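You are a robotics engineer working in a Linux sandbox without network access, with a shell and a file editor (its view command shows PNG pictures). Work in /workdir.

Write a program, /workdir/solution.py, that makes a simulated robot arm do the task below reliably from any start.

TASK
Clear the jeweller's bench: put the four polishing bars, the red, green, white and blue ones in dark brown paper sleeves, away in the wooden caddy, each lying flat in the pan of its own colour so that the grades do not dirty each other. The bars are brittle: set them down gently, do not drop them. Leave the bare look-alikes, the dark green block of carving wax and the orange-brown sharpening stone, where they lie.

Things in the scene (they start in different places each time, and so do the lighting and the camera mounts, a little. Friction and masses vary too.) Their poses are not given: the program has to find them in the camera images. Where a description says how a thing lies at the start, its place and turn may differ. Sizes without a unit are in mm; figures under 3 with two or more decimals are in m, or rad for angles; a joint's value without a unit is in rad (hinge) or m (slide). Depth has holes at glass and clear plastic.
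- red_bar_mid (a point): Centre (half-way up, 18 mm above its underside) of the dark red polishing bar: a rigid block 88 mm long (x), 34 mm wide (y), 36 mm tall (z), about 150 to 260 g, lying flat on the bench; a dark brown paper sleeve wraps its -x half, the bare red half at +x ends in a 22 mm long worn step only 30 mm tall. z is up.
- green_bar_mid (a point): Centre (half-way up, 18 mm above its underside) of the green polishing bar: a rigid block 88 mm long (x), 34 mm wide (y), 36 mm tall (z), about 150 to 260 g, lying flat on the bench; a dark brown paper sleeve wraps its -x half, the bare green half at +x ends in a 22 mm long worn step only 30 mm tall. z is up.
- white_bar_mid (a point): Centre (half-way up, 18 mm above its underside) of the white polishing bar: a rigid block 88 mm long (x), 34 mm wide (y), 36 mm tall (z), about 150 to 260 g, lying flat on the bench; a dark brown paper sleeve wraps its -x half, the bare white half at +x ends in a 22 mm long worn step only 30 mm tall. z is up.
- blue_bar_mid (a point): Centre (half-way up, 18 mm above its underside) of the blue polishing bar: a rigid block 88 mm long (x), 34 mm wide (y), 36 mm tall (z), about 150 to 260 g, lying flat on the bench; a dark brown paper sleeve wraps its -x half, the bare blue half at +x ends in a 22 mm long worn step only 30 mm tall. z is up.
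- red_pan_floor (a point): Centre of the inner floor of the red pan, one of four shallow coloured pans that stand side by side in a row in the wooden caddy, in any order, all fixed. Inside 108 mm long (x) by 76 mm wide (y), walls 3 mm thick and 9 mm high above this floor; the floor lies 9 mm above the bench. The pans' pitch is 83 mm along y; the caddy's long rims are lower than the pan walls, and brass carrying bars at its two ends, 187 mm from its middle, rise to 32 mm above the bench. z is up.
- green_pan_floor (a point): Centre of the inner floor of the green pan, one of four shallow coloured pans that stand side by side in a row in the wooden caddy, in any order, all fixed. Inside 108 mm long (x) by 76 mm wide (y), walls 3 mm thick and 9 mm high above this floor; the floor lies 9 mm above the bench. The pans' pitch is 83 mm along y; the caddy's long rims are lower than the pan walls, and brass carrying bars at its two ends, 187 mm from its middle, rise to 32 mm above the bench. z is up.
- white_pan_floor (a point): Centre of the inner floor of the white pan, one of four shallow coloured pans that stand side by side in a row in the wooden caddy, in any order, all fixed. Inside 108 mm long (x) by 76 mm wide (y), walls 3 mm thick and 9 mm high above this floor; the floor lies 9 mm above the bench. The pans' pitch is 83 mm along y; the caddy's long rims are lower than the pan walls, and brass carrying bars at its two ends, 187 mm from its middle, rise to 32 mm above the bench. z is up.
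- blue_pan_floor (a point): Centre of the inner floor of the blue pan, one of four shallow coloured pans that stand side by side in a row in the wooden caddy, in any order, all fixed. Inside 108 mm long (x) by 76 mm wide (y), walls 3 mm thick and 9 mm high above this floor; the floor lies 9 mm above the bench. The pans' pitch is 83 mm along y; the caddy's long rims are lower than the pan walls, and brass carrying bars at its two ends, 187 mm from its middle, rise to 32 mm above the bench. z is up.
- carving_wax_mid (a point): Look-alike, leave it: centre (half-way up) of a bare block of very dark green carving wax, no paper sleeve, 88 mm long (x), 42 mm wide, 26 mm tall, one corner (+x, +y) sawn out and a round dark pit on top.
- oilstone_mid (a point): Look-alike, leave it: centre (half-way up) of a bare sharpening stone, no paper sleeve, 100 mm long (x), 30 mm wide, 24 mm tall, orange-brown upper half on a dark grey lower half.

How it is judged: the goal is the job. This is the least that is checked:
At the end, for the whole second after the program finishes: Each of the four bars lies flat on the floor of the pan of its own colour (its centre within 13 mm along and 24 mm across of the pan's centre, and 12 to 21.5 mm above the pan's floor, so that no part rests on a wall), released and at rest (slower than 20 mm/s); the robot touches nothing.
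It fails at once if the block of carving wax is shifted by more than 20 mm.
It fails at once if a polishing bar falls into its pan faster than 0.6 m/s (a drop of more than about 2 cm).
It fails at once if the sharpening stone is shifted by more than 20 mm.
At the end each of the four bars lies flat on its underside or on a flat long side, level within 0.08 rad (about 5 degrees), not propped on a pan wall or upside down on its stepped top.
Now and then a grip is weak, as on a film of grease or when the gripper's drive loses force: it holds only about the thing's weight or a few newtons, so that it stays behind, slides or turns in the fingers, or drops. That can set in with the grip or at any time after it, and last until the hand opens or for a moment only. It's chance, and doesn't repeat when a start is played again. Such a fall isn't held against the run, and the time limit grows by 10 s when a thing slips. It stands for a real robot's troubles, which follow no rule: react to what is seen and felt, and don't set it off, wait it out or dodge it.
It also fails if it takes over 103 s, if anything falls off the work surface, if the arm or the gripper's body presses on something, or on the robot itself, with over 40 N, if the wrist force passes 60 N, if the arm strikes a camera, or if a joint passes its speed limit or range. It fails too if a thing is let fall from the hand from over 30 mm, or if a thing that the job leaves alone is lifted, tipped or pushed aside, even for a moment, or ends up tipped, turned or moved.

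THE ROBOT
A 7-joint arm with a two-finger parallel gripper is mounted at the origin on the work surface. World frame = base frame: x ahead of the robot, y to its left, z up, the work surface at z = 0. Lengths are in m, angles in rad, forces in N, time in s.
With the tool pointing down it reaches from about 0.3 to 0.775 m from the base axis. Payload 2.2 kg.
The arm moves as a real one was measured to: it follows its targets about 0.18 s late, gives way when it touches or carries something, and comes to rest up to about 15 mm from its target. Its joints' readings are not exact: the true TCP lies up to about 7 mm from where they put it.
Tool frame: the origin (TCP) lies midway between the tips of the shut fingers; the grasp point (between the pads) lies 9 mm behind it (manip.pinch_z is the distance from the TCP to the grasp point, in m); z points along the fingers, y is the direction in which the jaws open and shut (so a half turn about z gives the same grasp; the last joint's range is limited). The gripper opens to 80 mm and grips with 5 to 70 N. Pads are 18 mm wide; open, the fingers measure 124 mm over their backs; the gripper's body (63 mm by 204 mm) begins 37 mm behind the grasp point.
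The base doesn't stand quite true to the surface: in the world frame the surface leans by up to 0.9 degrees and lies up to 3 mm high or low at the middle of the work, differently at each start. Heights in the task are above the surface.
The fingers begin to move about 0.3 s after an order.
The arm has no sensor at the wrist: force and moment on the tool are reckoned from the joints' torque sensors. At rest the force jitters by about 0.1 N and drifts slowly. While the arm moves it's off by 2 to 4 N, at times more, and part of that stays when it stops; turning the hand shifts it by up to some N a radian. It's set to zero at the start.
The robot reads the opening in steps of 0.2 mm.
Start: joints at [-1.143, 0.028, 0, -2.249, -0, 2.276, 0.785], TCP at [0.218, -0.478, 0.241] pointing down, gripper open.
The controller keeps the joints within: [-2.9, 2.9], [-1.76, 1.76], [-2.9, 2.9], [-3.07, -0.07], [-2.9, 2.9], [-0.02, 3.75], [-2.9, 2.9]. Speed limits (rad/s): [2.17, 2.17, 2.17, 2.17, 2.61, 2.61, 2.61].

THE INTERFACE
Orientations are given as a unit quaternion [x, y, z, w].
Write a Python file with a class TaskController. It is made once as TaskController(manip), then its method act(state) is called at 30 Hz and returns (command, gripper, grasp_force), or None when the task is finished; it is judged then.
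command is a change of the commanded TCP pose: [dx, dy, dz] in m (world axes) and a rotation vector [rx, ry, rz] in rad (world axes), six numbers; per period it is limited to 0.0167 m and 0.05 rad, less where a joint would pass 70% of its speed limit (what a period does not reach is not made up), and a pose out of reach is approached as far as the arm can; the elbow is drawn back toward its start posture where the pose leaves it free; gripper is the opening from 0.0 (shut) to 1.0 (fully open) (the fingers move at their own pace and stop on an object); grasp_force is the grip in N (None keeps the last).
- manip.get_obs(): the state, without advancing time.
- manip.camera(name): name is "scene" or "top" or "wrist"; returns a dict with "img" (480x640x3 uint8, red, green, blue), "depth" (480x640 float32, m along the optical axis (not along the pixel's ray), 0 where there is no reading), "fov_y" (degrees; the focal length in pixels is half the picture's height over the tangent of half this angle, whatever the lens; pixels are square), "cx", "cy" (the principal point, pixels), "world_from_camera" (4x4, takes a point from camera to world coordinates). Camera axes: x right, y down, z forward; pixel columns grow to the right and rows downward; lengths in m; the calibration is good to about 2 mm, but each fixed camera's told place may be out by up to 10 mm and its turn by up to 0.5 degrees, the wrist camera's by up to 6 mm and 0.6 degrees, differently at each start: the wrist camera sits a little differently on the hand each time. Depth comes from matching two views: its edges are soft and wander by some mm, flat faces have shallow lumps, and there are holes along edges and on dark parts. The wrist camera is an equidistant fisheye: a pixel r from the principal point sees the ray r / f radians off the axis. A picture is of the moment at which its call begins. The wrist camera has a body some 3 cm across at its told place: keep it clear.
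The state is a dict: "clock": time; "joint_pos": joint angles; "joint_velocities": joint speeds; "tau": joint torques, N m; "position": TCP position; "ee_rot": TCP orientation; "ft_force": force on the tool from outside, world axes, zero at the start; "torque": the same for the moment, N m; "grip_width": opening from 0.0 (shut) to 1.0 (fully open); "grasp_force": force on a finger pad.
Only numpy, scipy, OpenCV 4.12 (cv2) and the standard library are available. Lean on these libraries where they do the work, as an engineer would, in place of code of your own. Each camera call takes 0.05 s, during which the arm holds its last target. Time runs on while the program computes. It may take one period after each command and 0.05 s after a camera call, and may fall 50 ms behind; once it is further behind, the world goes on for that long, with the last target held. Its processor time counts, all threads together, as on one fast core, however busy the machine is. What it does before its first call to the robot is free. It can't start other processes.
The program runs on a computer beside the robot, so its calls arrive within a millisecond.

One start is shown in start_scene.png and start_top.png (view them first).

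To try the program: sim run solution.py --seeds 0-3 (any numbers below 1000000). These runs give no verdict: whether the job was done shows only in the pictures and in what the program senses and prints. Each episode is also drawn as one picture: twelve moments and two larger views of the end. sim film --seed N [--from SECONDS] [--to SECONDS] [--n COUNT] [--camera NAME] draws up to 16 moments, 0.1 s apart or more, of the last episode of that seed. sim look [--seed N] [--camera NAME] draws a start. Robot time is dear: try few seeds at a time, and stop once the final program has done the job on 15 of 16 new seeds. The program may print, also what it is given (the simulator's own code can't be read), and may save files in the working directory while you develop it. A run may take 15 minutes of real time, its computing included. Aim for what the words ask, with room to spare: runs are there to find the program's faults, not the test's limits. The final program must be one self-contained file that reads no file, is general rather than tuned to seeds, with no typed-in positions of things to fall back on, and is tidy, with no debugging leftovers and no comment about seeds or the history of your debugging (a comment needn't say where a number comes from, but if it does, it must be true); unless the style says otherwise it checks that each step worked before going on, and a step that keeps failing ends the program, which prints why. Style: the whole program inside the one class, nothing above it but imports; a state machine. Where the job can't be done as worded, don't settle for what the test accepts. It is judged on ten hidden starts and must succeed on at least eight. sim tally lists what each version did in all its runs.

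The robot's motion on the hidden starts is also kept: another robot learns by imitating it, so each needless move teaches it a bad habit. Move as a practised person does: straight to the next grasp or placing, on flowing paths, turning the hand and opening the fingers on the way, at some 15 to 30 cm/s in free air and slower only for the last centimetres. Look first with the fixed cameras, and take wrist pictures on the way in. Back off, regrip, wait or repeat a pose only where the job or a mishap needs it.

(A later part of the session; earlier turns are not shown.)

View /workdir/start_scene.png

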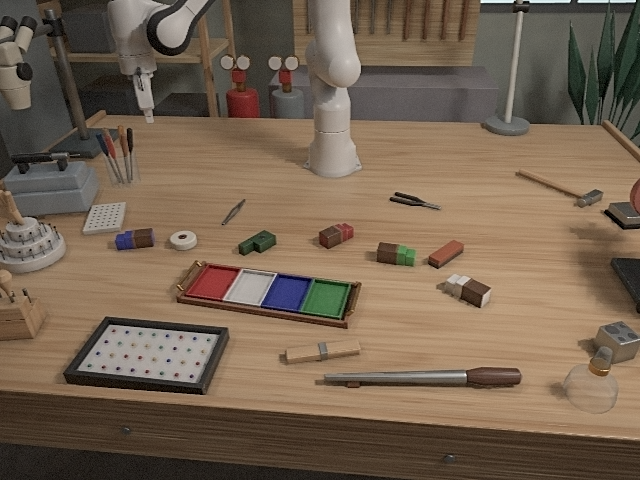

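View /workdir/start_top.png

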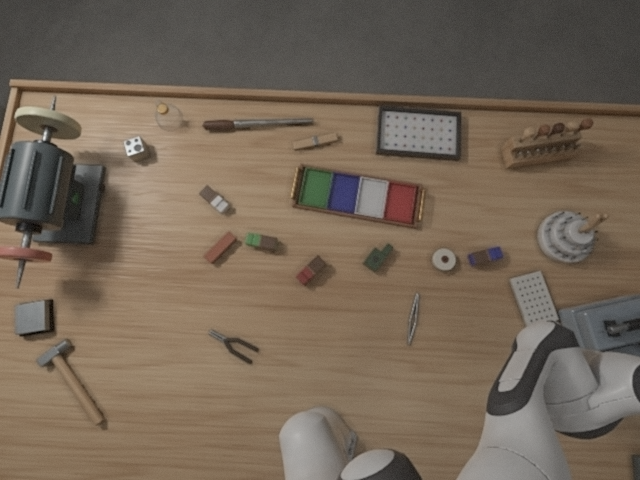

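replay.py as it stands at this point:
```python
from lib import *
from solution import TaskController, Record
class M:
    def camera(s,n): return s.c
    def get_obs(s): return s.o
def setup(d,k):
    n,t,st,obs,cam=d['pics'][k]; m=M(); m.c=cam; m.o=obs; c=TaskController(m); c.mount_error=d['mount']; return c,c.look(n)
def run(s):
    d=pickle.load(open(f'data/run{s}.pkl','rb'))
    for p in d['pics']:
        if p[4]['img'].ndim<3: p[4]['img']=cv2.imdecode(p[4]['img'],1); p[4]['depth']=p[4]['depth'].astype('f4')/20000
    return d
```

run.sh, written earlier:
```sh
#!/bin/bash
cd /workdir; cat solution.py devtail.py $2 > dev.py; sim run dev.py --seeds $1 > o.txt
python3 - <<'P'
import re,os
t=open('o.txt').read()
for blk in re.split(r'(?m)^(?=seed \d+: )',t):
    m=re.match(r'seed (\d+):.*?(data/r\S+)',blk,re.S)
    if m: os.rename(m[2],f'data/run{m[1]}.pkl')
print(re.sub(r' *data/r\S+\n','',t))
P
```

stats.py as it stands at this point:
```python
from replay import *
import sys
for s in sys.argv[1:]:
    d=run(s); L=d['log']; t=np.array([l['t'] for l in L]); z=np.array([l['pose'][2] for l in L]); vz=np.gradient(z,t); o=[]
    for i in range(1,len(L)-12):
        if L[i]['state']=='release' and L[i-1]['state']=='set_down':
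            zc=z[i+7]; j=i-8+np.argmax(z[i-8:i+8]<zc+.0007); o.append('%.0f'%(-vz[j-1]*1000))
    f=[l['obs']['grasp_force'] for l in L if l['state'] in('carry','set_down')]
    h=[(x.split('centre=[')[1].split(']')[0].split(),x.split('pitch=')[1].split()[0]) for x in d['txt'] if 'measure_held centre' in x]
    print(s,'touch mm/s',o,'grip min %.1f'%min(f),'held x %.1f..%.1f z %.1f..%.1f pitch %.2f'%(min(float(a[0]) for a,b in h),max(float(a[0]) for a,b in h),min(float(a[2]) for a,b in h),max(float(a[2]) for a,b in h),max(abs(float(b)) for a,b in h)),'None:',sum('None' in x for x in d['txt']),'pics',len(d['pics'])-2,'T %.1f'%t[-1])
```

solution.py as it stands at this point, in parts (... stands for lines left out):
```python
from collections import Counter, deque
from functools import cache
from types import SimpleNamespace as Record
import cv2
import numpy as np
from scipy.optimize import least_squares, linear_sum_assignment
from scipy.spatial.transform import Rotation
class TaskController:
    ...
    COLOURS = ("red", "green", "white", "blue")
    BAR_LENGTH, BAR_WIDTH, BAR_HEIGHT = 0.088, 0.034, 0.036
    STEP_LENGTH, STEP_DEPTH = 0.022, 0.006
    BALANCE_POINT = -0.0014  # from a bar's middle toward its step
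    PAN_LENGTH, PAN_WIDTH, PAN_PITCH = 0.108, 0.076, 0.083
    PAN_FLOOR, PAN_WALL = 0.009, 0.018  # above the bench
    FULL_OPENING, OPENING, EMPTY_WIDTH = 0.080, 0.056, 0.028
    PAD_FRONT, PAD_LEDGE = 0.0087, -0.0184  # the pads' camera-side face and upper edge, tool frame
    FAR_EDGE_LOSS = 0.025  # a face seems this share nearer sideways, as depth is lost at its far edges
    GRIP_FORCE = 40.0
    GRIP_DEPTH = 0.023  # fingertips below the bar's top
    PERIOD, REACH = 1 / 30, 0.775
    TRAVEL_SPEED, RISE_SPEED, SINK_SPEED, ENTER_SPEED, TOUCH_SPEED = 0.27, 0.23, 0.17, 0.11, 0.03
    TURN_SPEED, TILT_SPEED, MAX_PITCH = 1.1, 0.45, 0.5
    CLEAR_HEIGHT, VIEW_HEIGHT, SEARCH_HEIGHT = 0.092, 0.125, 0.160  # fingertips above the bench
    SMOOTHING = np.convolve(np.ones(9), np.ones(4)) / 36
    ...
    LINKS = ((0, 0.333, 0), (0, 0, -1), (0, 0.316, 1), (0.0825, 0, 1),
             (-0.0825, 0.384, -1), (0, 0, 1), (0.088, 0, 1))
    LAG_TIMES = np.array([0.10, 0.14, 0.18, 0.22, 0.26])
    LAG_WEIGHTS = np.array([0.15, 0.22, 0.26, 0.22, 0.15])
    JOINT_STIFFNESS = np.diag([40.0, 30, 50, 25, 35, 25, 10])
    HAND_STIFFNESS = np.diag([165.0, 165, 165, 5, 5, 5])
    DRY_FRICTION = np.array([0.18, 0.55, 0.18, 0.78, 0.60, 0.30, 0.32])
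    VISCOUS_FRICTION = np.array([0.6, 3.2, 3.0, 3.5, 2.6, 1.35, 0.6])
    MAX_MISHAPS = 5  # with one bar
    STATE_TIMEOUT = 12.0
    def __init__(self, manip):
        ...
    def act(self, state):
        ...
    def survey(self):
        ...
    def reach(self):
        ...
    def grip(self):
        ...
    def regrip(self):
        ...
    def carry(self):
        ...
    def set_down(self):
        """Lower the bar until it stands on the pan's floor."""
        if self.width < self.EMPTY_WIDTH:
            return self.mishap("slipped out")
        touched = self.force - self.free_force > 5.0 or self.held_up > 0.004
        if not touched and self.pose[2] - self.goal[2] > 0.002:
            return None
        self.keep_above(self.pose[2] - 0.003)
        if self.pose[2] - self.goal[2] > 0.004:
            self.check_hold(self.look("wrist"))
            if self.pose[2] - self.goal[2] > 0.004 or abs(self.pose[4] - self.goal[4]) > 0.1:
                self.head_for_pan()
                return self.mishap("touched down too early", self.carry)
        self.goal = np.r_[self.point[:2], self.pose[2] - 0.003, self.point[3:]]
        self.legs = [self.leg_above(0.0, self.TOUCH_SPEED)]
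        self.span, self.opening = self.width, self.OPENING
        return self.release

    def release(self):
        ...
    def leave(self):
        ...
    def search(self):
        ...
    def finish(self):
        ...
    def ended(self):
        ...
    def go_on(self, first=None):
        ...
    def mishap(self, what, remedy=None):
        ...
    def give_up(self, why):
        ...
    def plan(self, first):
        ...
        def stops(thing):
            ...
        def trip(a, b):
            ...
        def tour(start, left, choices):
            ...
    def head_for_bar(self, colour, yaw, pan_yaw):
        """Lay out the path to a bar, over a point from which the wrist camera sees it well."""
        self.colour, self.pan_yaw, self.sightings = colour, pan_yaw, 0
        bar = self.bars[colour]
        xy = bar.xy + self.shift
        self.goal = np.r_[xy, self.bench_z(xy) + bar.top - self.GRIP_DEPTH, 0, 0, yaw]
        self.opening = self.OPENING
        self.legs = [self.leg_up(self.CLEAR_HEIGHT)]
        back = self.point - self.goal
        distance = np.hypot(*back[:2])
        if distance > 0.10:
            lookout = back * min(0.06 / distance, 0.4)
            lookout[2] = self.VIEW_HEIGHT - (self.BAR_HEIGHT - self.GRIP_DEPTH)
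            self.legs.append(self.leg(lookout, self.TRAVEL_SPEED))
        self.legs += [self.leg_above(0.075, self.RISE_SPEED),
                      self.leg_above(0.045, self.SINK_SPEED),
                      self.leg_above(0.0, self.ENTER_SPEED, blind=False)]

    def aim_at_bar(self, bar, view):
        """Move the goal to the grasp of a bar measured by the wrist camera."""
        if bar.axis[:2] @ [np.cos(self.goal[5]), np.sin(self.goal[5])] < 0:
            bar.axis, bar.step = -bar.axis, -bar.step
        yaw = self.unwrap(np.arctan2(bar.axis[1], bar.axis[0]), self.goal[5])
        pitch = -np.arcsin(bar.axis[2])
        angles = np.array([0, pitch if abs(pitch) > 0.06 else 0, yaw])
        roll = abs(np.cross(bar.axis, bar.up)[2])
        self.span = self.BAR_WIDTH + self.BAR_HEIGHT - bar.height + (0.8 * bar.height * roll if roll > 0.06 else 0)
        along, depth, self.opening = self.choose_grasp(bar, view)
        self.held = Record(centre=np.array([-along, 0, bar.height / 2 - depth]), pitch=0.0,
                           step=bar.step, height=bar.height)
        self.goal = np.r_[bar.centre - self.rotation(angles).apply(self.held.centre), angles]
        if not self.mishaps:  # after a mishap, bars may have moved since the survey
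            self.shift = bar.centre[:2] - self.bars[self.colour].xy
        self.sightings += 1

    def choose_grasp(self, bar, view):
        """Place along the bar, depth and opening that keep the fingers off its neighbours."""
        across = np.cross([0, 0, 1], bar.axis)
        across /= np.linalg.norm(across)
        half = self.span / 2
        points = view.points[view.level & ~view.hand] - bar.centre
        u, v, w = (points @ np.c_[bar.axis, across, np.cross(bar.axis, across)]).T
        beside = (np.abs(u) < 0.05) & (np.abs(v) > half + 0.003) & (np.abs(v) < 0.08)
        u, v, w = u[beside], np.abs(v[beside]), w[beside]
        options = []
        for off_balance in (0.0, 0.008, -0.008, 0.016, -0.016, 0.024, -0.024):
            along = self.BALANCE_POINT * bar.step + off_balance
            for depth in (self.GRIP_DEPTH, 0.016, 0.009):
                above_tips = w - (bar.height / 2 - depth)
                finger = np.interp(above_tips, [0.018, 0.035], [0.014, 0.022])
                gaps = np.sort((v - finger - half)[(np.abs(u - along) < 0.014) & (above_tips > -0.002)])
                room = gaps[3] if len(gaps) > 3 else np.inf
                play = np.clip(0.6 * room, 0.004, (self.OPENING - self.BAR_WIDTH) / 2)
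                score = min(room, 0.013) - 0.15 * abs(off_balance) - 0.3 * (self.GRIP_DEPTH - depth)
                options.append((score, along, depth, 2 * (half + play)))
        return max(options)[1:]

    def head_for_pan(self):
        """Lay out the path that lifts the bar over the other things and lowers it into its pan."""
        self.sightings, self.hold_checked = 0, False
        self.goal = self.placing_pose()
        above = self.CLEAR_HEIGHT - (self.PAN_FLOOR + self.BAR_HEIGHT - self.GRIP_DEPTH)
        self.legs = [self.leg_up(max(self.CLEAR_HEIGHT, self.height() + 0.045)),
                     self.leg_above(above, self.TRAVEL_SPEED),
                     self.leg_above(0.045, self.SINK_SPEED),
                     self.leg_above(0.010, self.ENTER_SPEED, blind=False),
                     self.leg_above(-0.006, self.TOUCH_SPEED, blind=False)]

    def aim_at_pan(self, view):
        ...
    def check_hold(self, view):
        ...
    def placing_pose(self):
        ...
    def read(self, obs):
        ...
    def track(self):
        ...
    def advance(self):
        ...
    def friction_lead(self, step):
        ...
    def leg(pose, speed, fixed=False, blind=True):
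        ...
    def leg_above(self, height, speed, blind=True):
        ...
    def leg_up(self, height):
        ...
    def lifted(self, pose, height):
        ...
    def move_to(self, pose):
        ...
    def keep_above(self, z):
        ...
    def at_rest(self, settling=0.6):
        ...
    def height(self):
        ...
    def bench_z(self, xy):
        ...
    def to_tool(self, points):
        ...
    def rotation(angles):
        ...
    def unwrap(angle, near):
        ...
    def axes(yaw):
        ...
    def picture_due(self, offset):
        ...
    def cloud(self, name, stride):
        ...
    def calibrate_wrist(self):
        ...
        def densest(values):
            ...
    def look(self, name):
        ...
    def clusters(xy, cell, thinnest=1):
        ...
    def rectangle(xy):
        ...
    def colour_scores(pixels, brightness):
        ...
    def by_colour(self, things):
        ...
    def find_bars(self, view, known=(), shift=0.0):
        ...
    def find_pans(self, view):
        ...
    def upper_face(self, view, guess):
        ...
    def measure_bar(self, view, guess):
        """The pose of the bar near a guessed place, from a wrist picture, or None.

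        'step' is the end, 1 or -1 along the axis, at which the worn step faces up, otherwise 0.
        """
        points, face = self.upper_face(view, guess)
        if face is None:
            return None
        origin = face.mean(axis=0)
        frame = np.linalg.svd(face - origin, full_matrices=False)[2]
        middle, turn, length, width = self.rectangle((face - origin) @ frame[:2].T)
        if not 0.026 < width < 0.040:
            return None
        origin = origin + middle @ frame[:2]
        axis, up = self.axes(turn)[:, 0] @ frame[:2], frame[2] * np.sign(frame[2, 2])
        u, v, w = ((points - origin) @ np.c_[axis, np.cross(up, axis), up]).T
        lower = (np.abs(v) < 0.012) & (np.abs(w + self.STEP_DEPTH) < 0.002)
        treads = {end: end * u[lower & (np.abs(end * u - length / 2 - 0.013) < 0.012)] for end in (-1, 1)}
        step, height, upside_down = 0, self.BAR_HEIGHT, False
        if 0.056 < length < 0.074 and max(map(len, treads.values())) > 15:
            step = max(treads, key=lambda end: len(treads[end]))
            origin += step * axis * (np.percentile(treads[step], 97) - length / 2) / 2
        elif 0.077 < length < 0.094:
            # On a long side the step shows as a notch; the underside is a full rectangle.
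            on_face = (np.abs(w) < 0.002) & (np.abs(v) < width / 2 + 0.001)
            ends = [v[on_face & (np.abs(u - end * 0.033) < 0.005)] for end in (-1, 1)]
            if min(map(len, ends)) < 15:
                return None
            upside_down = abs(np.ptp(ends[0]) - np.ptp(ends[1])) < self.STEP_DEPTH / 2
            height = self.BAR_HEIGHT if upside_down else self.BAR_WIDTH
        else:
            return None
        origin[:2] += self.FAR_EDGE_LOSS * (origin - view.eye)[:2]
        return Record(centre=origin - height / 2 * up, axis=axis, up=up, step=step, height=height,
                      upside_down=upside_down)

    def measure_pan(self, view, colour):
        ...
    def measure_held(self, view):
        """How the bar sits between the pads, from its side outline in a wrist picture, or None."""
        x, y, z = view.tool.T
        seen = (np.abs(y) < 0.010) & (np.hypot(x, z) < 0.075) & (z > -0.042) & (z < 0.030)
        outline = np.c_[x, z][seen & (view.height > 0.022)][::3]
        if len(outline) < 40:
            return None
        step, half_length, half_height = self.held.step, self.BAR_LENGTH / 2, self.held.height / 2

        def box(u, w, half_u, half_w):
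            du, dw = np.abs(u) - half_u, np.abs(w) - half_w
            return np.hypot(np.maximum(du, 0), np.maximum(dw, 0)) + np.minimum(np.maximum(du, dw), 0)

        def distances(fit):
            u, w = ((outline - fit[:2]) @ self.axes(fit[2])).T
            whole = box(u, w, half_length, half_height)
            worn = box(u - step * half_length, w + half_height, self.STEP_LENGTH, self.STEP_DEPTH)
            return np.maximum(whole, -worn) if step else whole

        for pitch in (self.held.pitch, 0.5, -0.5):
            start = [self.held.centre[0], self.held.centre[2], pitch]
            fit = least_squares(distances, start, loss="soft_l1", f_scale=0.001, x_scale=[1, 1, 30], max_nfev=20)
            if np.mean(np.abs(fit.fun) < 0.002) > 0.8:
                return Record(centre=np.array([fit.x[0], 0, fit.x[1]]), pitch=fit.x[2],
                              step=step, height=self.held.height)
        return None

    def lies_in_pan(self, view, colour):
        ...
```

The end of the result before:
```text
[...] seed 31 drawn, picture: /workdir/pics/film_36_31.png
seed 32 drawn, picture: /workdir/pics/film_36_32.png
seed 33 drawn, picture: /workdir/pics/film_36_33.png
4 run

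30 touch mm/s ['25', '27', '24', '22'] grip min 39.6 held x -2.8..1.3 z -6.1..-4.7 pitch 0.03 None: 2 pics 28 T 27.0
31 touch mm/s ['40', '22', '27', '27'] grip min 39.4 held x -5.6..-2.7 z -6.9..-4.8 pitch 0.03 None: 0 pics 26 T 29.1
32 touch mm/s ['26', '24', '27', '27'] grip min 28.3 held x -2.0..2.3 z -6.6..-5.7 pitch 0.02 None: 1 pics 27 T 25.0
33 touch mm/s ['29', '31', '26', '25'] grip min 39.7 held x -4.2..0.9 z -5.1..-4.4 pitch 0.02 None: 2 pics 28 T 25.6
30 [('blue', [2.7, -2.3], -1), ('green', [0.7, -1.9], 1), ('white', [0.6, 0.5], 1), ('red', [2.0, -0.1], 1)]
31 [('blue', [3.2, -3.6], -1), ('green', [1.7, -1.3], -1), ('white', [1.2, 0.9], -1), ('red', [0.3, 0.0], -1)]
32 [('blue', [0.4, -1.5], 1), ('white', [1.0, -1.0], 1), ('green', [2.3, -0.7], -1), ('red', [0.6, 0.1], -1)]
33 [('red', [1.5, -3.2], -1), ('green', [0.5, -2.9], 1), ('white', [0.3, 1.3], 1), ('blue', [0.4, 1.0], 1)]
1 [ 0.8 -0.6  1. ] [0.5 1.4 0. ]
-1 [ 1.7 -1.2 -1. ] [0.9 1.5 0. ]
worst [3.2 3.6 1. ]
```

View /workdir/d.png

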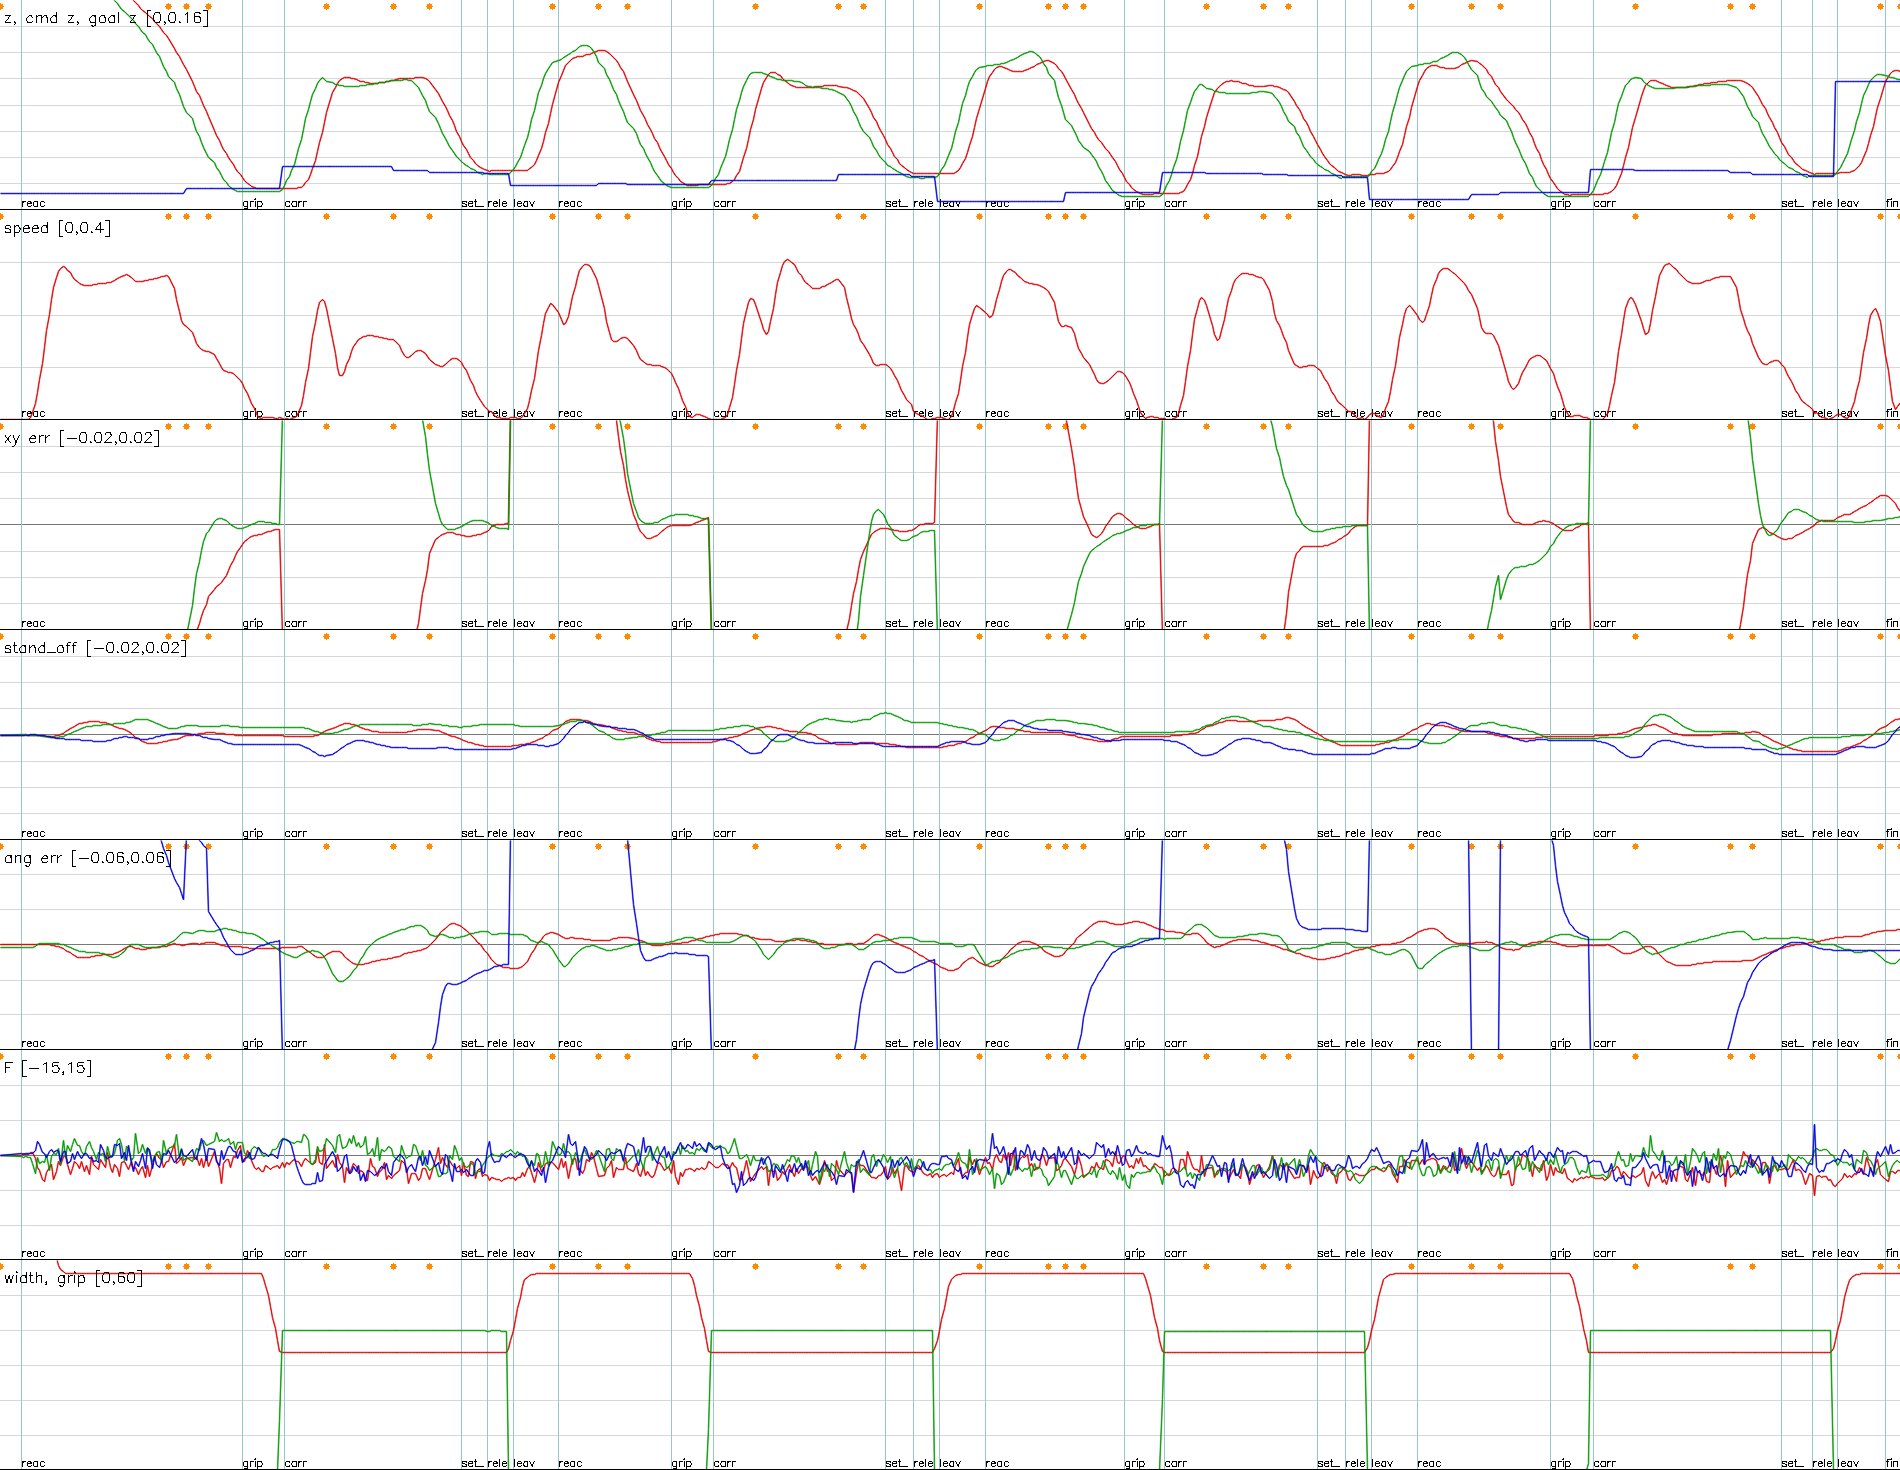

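```bash
cd /workdir; python3 - <<'E'
s=open('solution.py').read()
def rep(a,b):
    global s
    assert a in s,a
    s=s.replace(a,b)
rep("""        middle, turn, length, width = self.rectangle((face - origin) @ frame[:2].T)
        if not 0.026 < width < 0.040:
            return None
""","""        flat = ((face - origin) @ frame[:2].T).astype(np.float32)
        middle, turn, length, width = self.rectangle(flat)
        partly_hidden = cv2.contourArea(cv2.convexHull(flat)) < 0.8 * length * width
        if partly_hidden or not 0.026 < width < 0.040:
            return None
""")
rep("seen = (np.abs(y) < 0.010)","seen = (np.abs(y) < 0.005)")
rep("(view.height > 0.022)][::3]","(view.height > 0.022)][::2]")
rep("if len(outline) < 40:","if len(outline) < 30:")
rep("""        if self.pose[2] - self.goal[2] > 0.004:
            self.check_hold(self.look("wrist"))
            if self.pose[2] - self.goal[2] > 0.004 or""","""        askew = max(0.0, self.width - self.width_of(self.held))  # such a bar touches down on an edge
        if self.pose[2] - self.goal[2] > 0.004 + 2 * askew:
            self.check_hold(self.look("wrist"))
            if self.pose[2] - self.goal[2] > 0.004 + 2 * askew or""")
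rep("self.span = self.BAR_WIDTH + self.BAR_HEIGHT - bar.height + (","self.span = self.width_of(bar) + (")
rep("""    def choose_grasp(self""",'''    def width_of(self, bar):
        """A bar that lies on a long side has its width and height exchanged."""
        return self.BAR_WIDTH + self.BAR_HEIGHT - bar.height

    def choose_grasp(self''')
rep("""                      self.leg_above(0.0, self.ENTER_SPEED, blind=False)]""","""                      self.leg_above(0.034, self.ENTER_SPEED, blind=False),
                      self.leg_above(0.0, self.ENTER_SPEED, blind=False)]""")
rep("""                     self.leg_above(0.010, self.ENTER_SPEED, blind=False),""","""                     self.leg_above(0.030, self.SINK_SPEED, blind=False),
                     self.leg_above(0.010, self.ENTER_SPEED, blind=False),""")
open('solution.py','w').write(s)
E
python3 - <<'E'
from replay import *
np.set_printoptions(precision=1,suppress=True,linewidth=220)
E=[];n=0;H=[];hn=0
for s in (4,5,6,7,30,31,32,33,29,26):
    d=run(s)
    for k,p in enumerate(d['pics']):
        if p[2]=='reach' and s not in(29,26):
            c,v=setup(d,k); g=[l for l in d['log'] if l['t']>p[1] and l['state']=='grip'][0]['goal']; b=c.measure_bar(v,g[:2]+[.005,-.005])
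            if b is None: n+=1; continue
            E.append([*((b.centre[:2]-g[:2])@c.axes(g[5])*1000),100*((np.arctan2(b.axis[1],b.axis[0])-g[5]+np.pi/2)%np.pi-np.pi/2)])
        if p[2]=='carry':
            c,v=setup(d,k); x=[x for x in d['txt'] if 'measure_held c' in x and float(x.split()[0])<p[1]+.01][-1]; x0=float(x.split('centre=[')[1].split()[0])/1000
            r=[]
            for st in(1,-1):
                c.held=Record(centre=np.array([x0,0,-.005]),pitch=0.,step=st,height=.036); r.append(c.measure_held(v))
            if not any(r): hn+=1; print('held none',s,p[1])
            elif s==29 and p[1]>24: print(p[1],[q and (q.centre*1000,round(q.pitch,2)) for q in r])
E=np.array(E); print(len(E),n,E.mean(0),E.std(0),abs(E).max(0),hn)
E
cat > inj_survey.py <<'E'

_T=TaskController
class TaskController(_T):
    def inject(s,r):
        if s.state.__name__=='survey': print('again'); return r
        print(s.state.__name__,' '.join('%s(%.2f,%.2f|%.2f,%.2f)'%(k[0],*b.xy,b.scores[s.COLOURS.index(k)],s.pans[k].scores[s.COLOURS.index(k)]) for k,b in s.bars.items()),np.round(s.mount_error*1000,1)); return None
E
./run.sh 100-129 inj_survey.py | grep -v "peaks\|printed\|^seed" 
```

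```text
24.7333 [(array([-1.7,  0. ,  3.6]), np.float64(-0.01)), None]
24.9833 [(array([-1.7,  0. ,  3.6]), np.float64(-0.01)), None]
25.2333 [(array([-1.8,  0. ,  3.7]), np.float64(-0.01)), None]
26.8333 [(array([-1.8,  0. ,  3.5]), np.float64(-0.01)), None]
27.0833 [(array([-1.7,  0. ,  3.6]), np.float64(-0.01)), None]
28.65 [(array([-1.7,  0. ,  3.5]), np.float64(-0.01)), None]
28.9 [(array([-1.8,  0. ,  3.6]), np.float64(-0.01)), None]
62 12 [-0.6 -0.2 -0.5] [1.3 0.6 2.4] [ 3.   2.6 16.1] 0
    reach r(0.38,-0.35|0.15,0.25) g(0.51,0.45|0.09,0.13) w(0.51,-0.20|0.17,0.17) b(0.57,-0.35|0.12,0.19) [-3.3 -0.3 -0.5]
    reach g(0.47,-0.42|0.14,0.16) r(0.51,-0.11|0.22,0.32) w(0.55,0.40|0.19,0.16) b(0.54,0.14|0.21,0.26) [-1.7  0.6 -1.8]
    reach w(0.38,0.23|0.18,0.16) r(0.40,-0.27|0.17,0.26) b(0.44,-0.09|0.15,0.21) g(0.44,0.11|0.09,0.14) [ 2.4 -0.7  5.8]
    reach b(0.38,0.25|0.19,0.25) r(0.50,0.47|0.17,0.32) w(0.51,-0.35|0.12,0.15) g(0.60,-0.33|0.12,0.17) [-2.   3.   0.5]
    reach b(0.43,-0.09|0.20,0.25) g(0.46,0.30|0.11,0.15) r(0.50,-0.40|0.22,0.32) w(0.61,0.35|0.18,0.16) [-2.3 -1.5 -1.6]
    reach b(0.39,-0.26|0.22,0.26) g(0.53,0.11|0.13,0.17) r(0.53,0.32|0.18,0.30) w(0.57,-0.30|0.14,0.17) [ 1.6  5.6 -0.4]
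    reach b(0.40,-0.16|0.21,0.21) g(0.44,0.12|0.11,0.15) w(0.51,0.37|0.20,0.18) r(0.59,-0.29|0.20,0.23) [ 1.1  1.3 -1.6]
    reach w(0.39,0.19|0.19,0.18) b(0.43,0.09|0.20,0.24) r(0.49,-0.30|0.17,0.29) g(0.49,0.42|0.13,0.16) [0.  2.1 2.7]
    reach r(0.45,-0.04|0.20,0.31) g(0.48,-0.18|0.12,0.15) w(0.49,0.21|0.17,0.17) b(0.57,-0.38|0.22,0.26) [-4.  -0.3  3.3]
    reach w(0.43,0.17|0.18,0.18) g(0.48,0.49|0.06,0.15) r(0.49,-0.10|0.22,0.30) b(0.57,-0.27|0.22,0.26) [ 1.7  5.6 -0.2]
    reach b(0.32,0.26|0.18,0.26) w(0.46,-0.45|0.11,0.18) r(0.48,0.26|0.18,0.31) g(0.49,0.48|0.10,0.16) [-2.7  0.5 -3. ]
    reach g(0.44,0.30|0.12,0.16) r(0.49,-0.39|0.24,0.31) b(0.49,0.01|0.21,0.26) w(0.59,0.27|0.17,0.17) [-1.5  1.4 -0.3]
    reach g(0.38,-0.30|0.12,0.17) w(0.48,-0.29|0.15,0.21) b(0.47,0.49|0.17,0.26) r(0.52,0.04|0.20,0.32) [ 1.5  3.7 -0.9]
    reach g(0.38,0.28|0.10,0.16) w(0.44,-0.39|0.12,0.16) b(0.46,0.21|0.17,0.24) r(0.52,0.38|0.15,0.29) [5.4 0.4 0.6]
    reach w(0.39,-0.15|0.12,0.19) b(0.46,-0.39|0.22,0.24) g(0.49,0.03|0.13,0.17) r(0.50,0.33|0.17,0.29) [-1.7  0.3  3.3]
    reach r(0.40,-0.14|0.20,0.31) b(0.45,0.06|0.20,0.26) g(0.48,-0.09|0.12,0.16) w(0.56,-0.28|0.14,0.21) [2.  0.4 6.9]
    reach w(0.36,0.26|0.16,0.19) r(0.44,-0.26|0.10,0.20) g(0.47,-0.03|0.10,0.14) b(0.50,0.41|0.10,0.14) [ 4.9 -2.8  1.9]
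    reach r(0.37,-0.38|0.21,0.31) w(0.47,-0.44|0.15,0.19) b(0.47,0.22|0.19,0.25) g(0.50,-0.21|0.14,0.17) [2.1 0.2 5.9]
    reach g(0.38,-0.34|0.12,0.16) b(0.49,0.36|0.19,0.25) r(0.57,-0.41|0.22,0.30) w(0.63,0.30|0.25,0.21) [ 1.2 -1.7  2.6]
    reach w(0.34,-0.35|0.12,0.16) g(0.45,-0.11|0.13,0.17) b(0.47,-0.30|0.23,0.27) r(0.55,0.28|0.20,0.32) [-4.9  1.6 -2.8]
    reach g(0.42,0.29|0.10,0.17) b(0.49,-0.04|0.21,0.26) w(0.50,-0.42|0.08,0.14) r(0.52,-0.18|0.23,0.32) [ 1.2 -2.4  1.9]
    reach r(0.32,-0.35|0.15,0.27) g(0.47,0.03|0.10,0.15) w(0.52,0.17|0.18,0.16) b(0.55,-0.33|0.16,0.21) [ 4.1  3.8 -1.4]
    reach b(0.33,0.33|0.13,0.19) w(0.44,-0.46|0.10,0.15) g(0.45,-0.14|0.08,0.13) r(0.53,-0.01|0.14,0.23) [-1.7  1.5  3.6]
    reach w(0.43,0.31|0.19,0.18) r(0.47,-0.03|0.19,0.29) g(0.55,0.11|0.12,0.16) b(0.58,0.28|0.13,0.22) [-0.4 -0.4 -1.9]
    reach r(0.40,-0.39|0.24,0.33) b(0.40,0.41|0.11,0.24) w(0.53,0.34|0.19,0.17) g(0.59,-0.29|0.14,0.14) [-3.4  0.7  2. ]
    reach b(0.38,-0.27|0.15,0.20) w(0.51,0.09|0.17,0.18) r(0.52,-0.20|0.17,0.25) g(0.54,0.34|0.07,0.14) [ 1.1  2.6 -0.2]
    reach w(0.41,0.10|0.21,0.21) b(0.42,-0.35|0.23,0.25) g(0.47,-0.06|0.12,0.15) r(0.57,-0.41|0.22,0.30) [-0.8 -2.1  0.5]
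    reach g(0.38,-0.32|0.10,0.13) b(0.43,-0.06|0.17,0.17) w(0.49,0.03|0.13,0.16) r(0.50,0.36|0.16,0.26) [-1.7 -1.   2.8]
    reach w(0.37,-0.35|0.16,0.18) g(0.47,0.49|0.12,0.16) b(0.55,-0.22|0.20,0.23) r(0.57,0.12|0.19,0.30) [4.3 3.9 0.9]
    reach g(0.34,0.26|0.12,0.16) r(0.45,0.49|0.18,0.31) w(0.46,0.09|0.19,0.18) b(0.63,-0.27|0.21,0.25) [-2.  -2.1  2.5]
30 run
```

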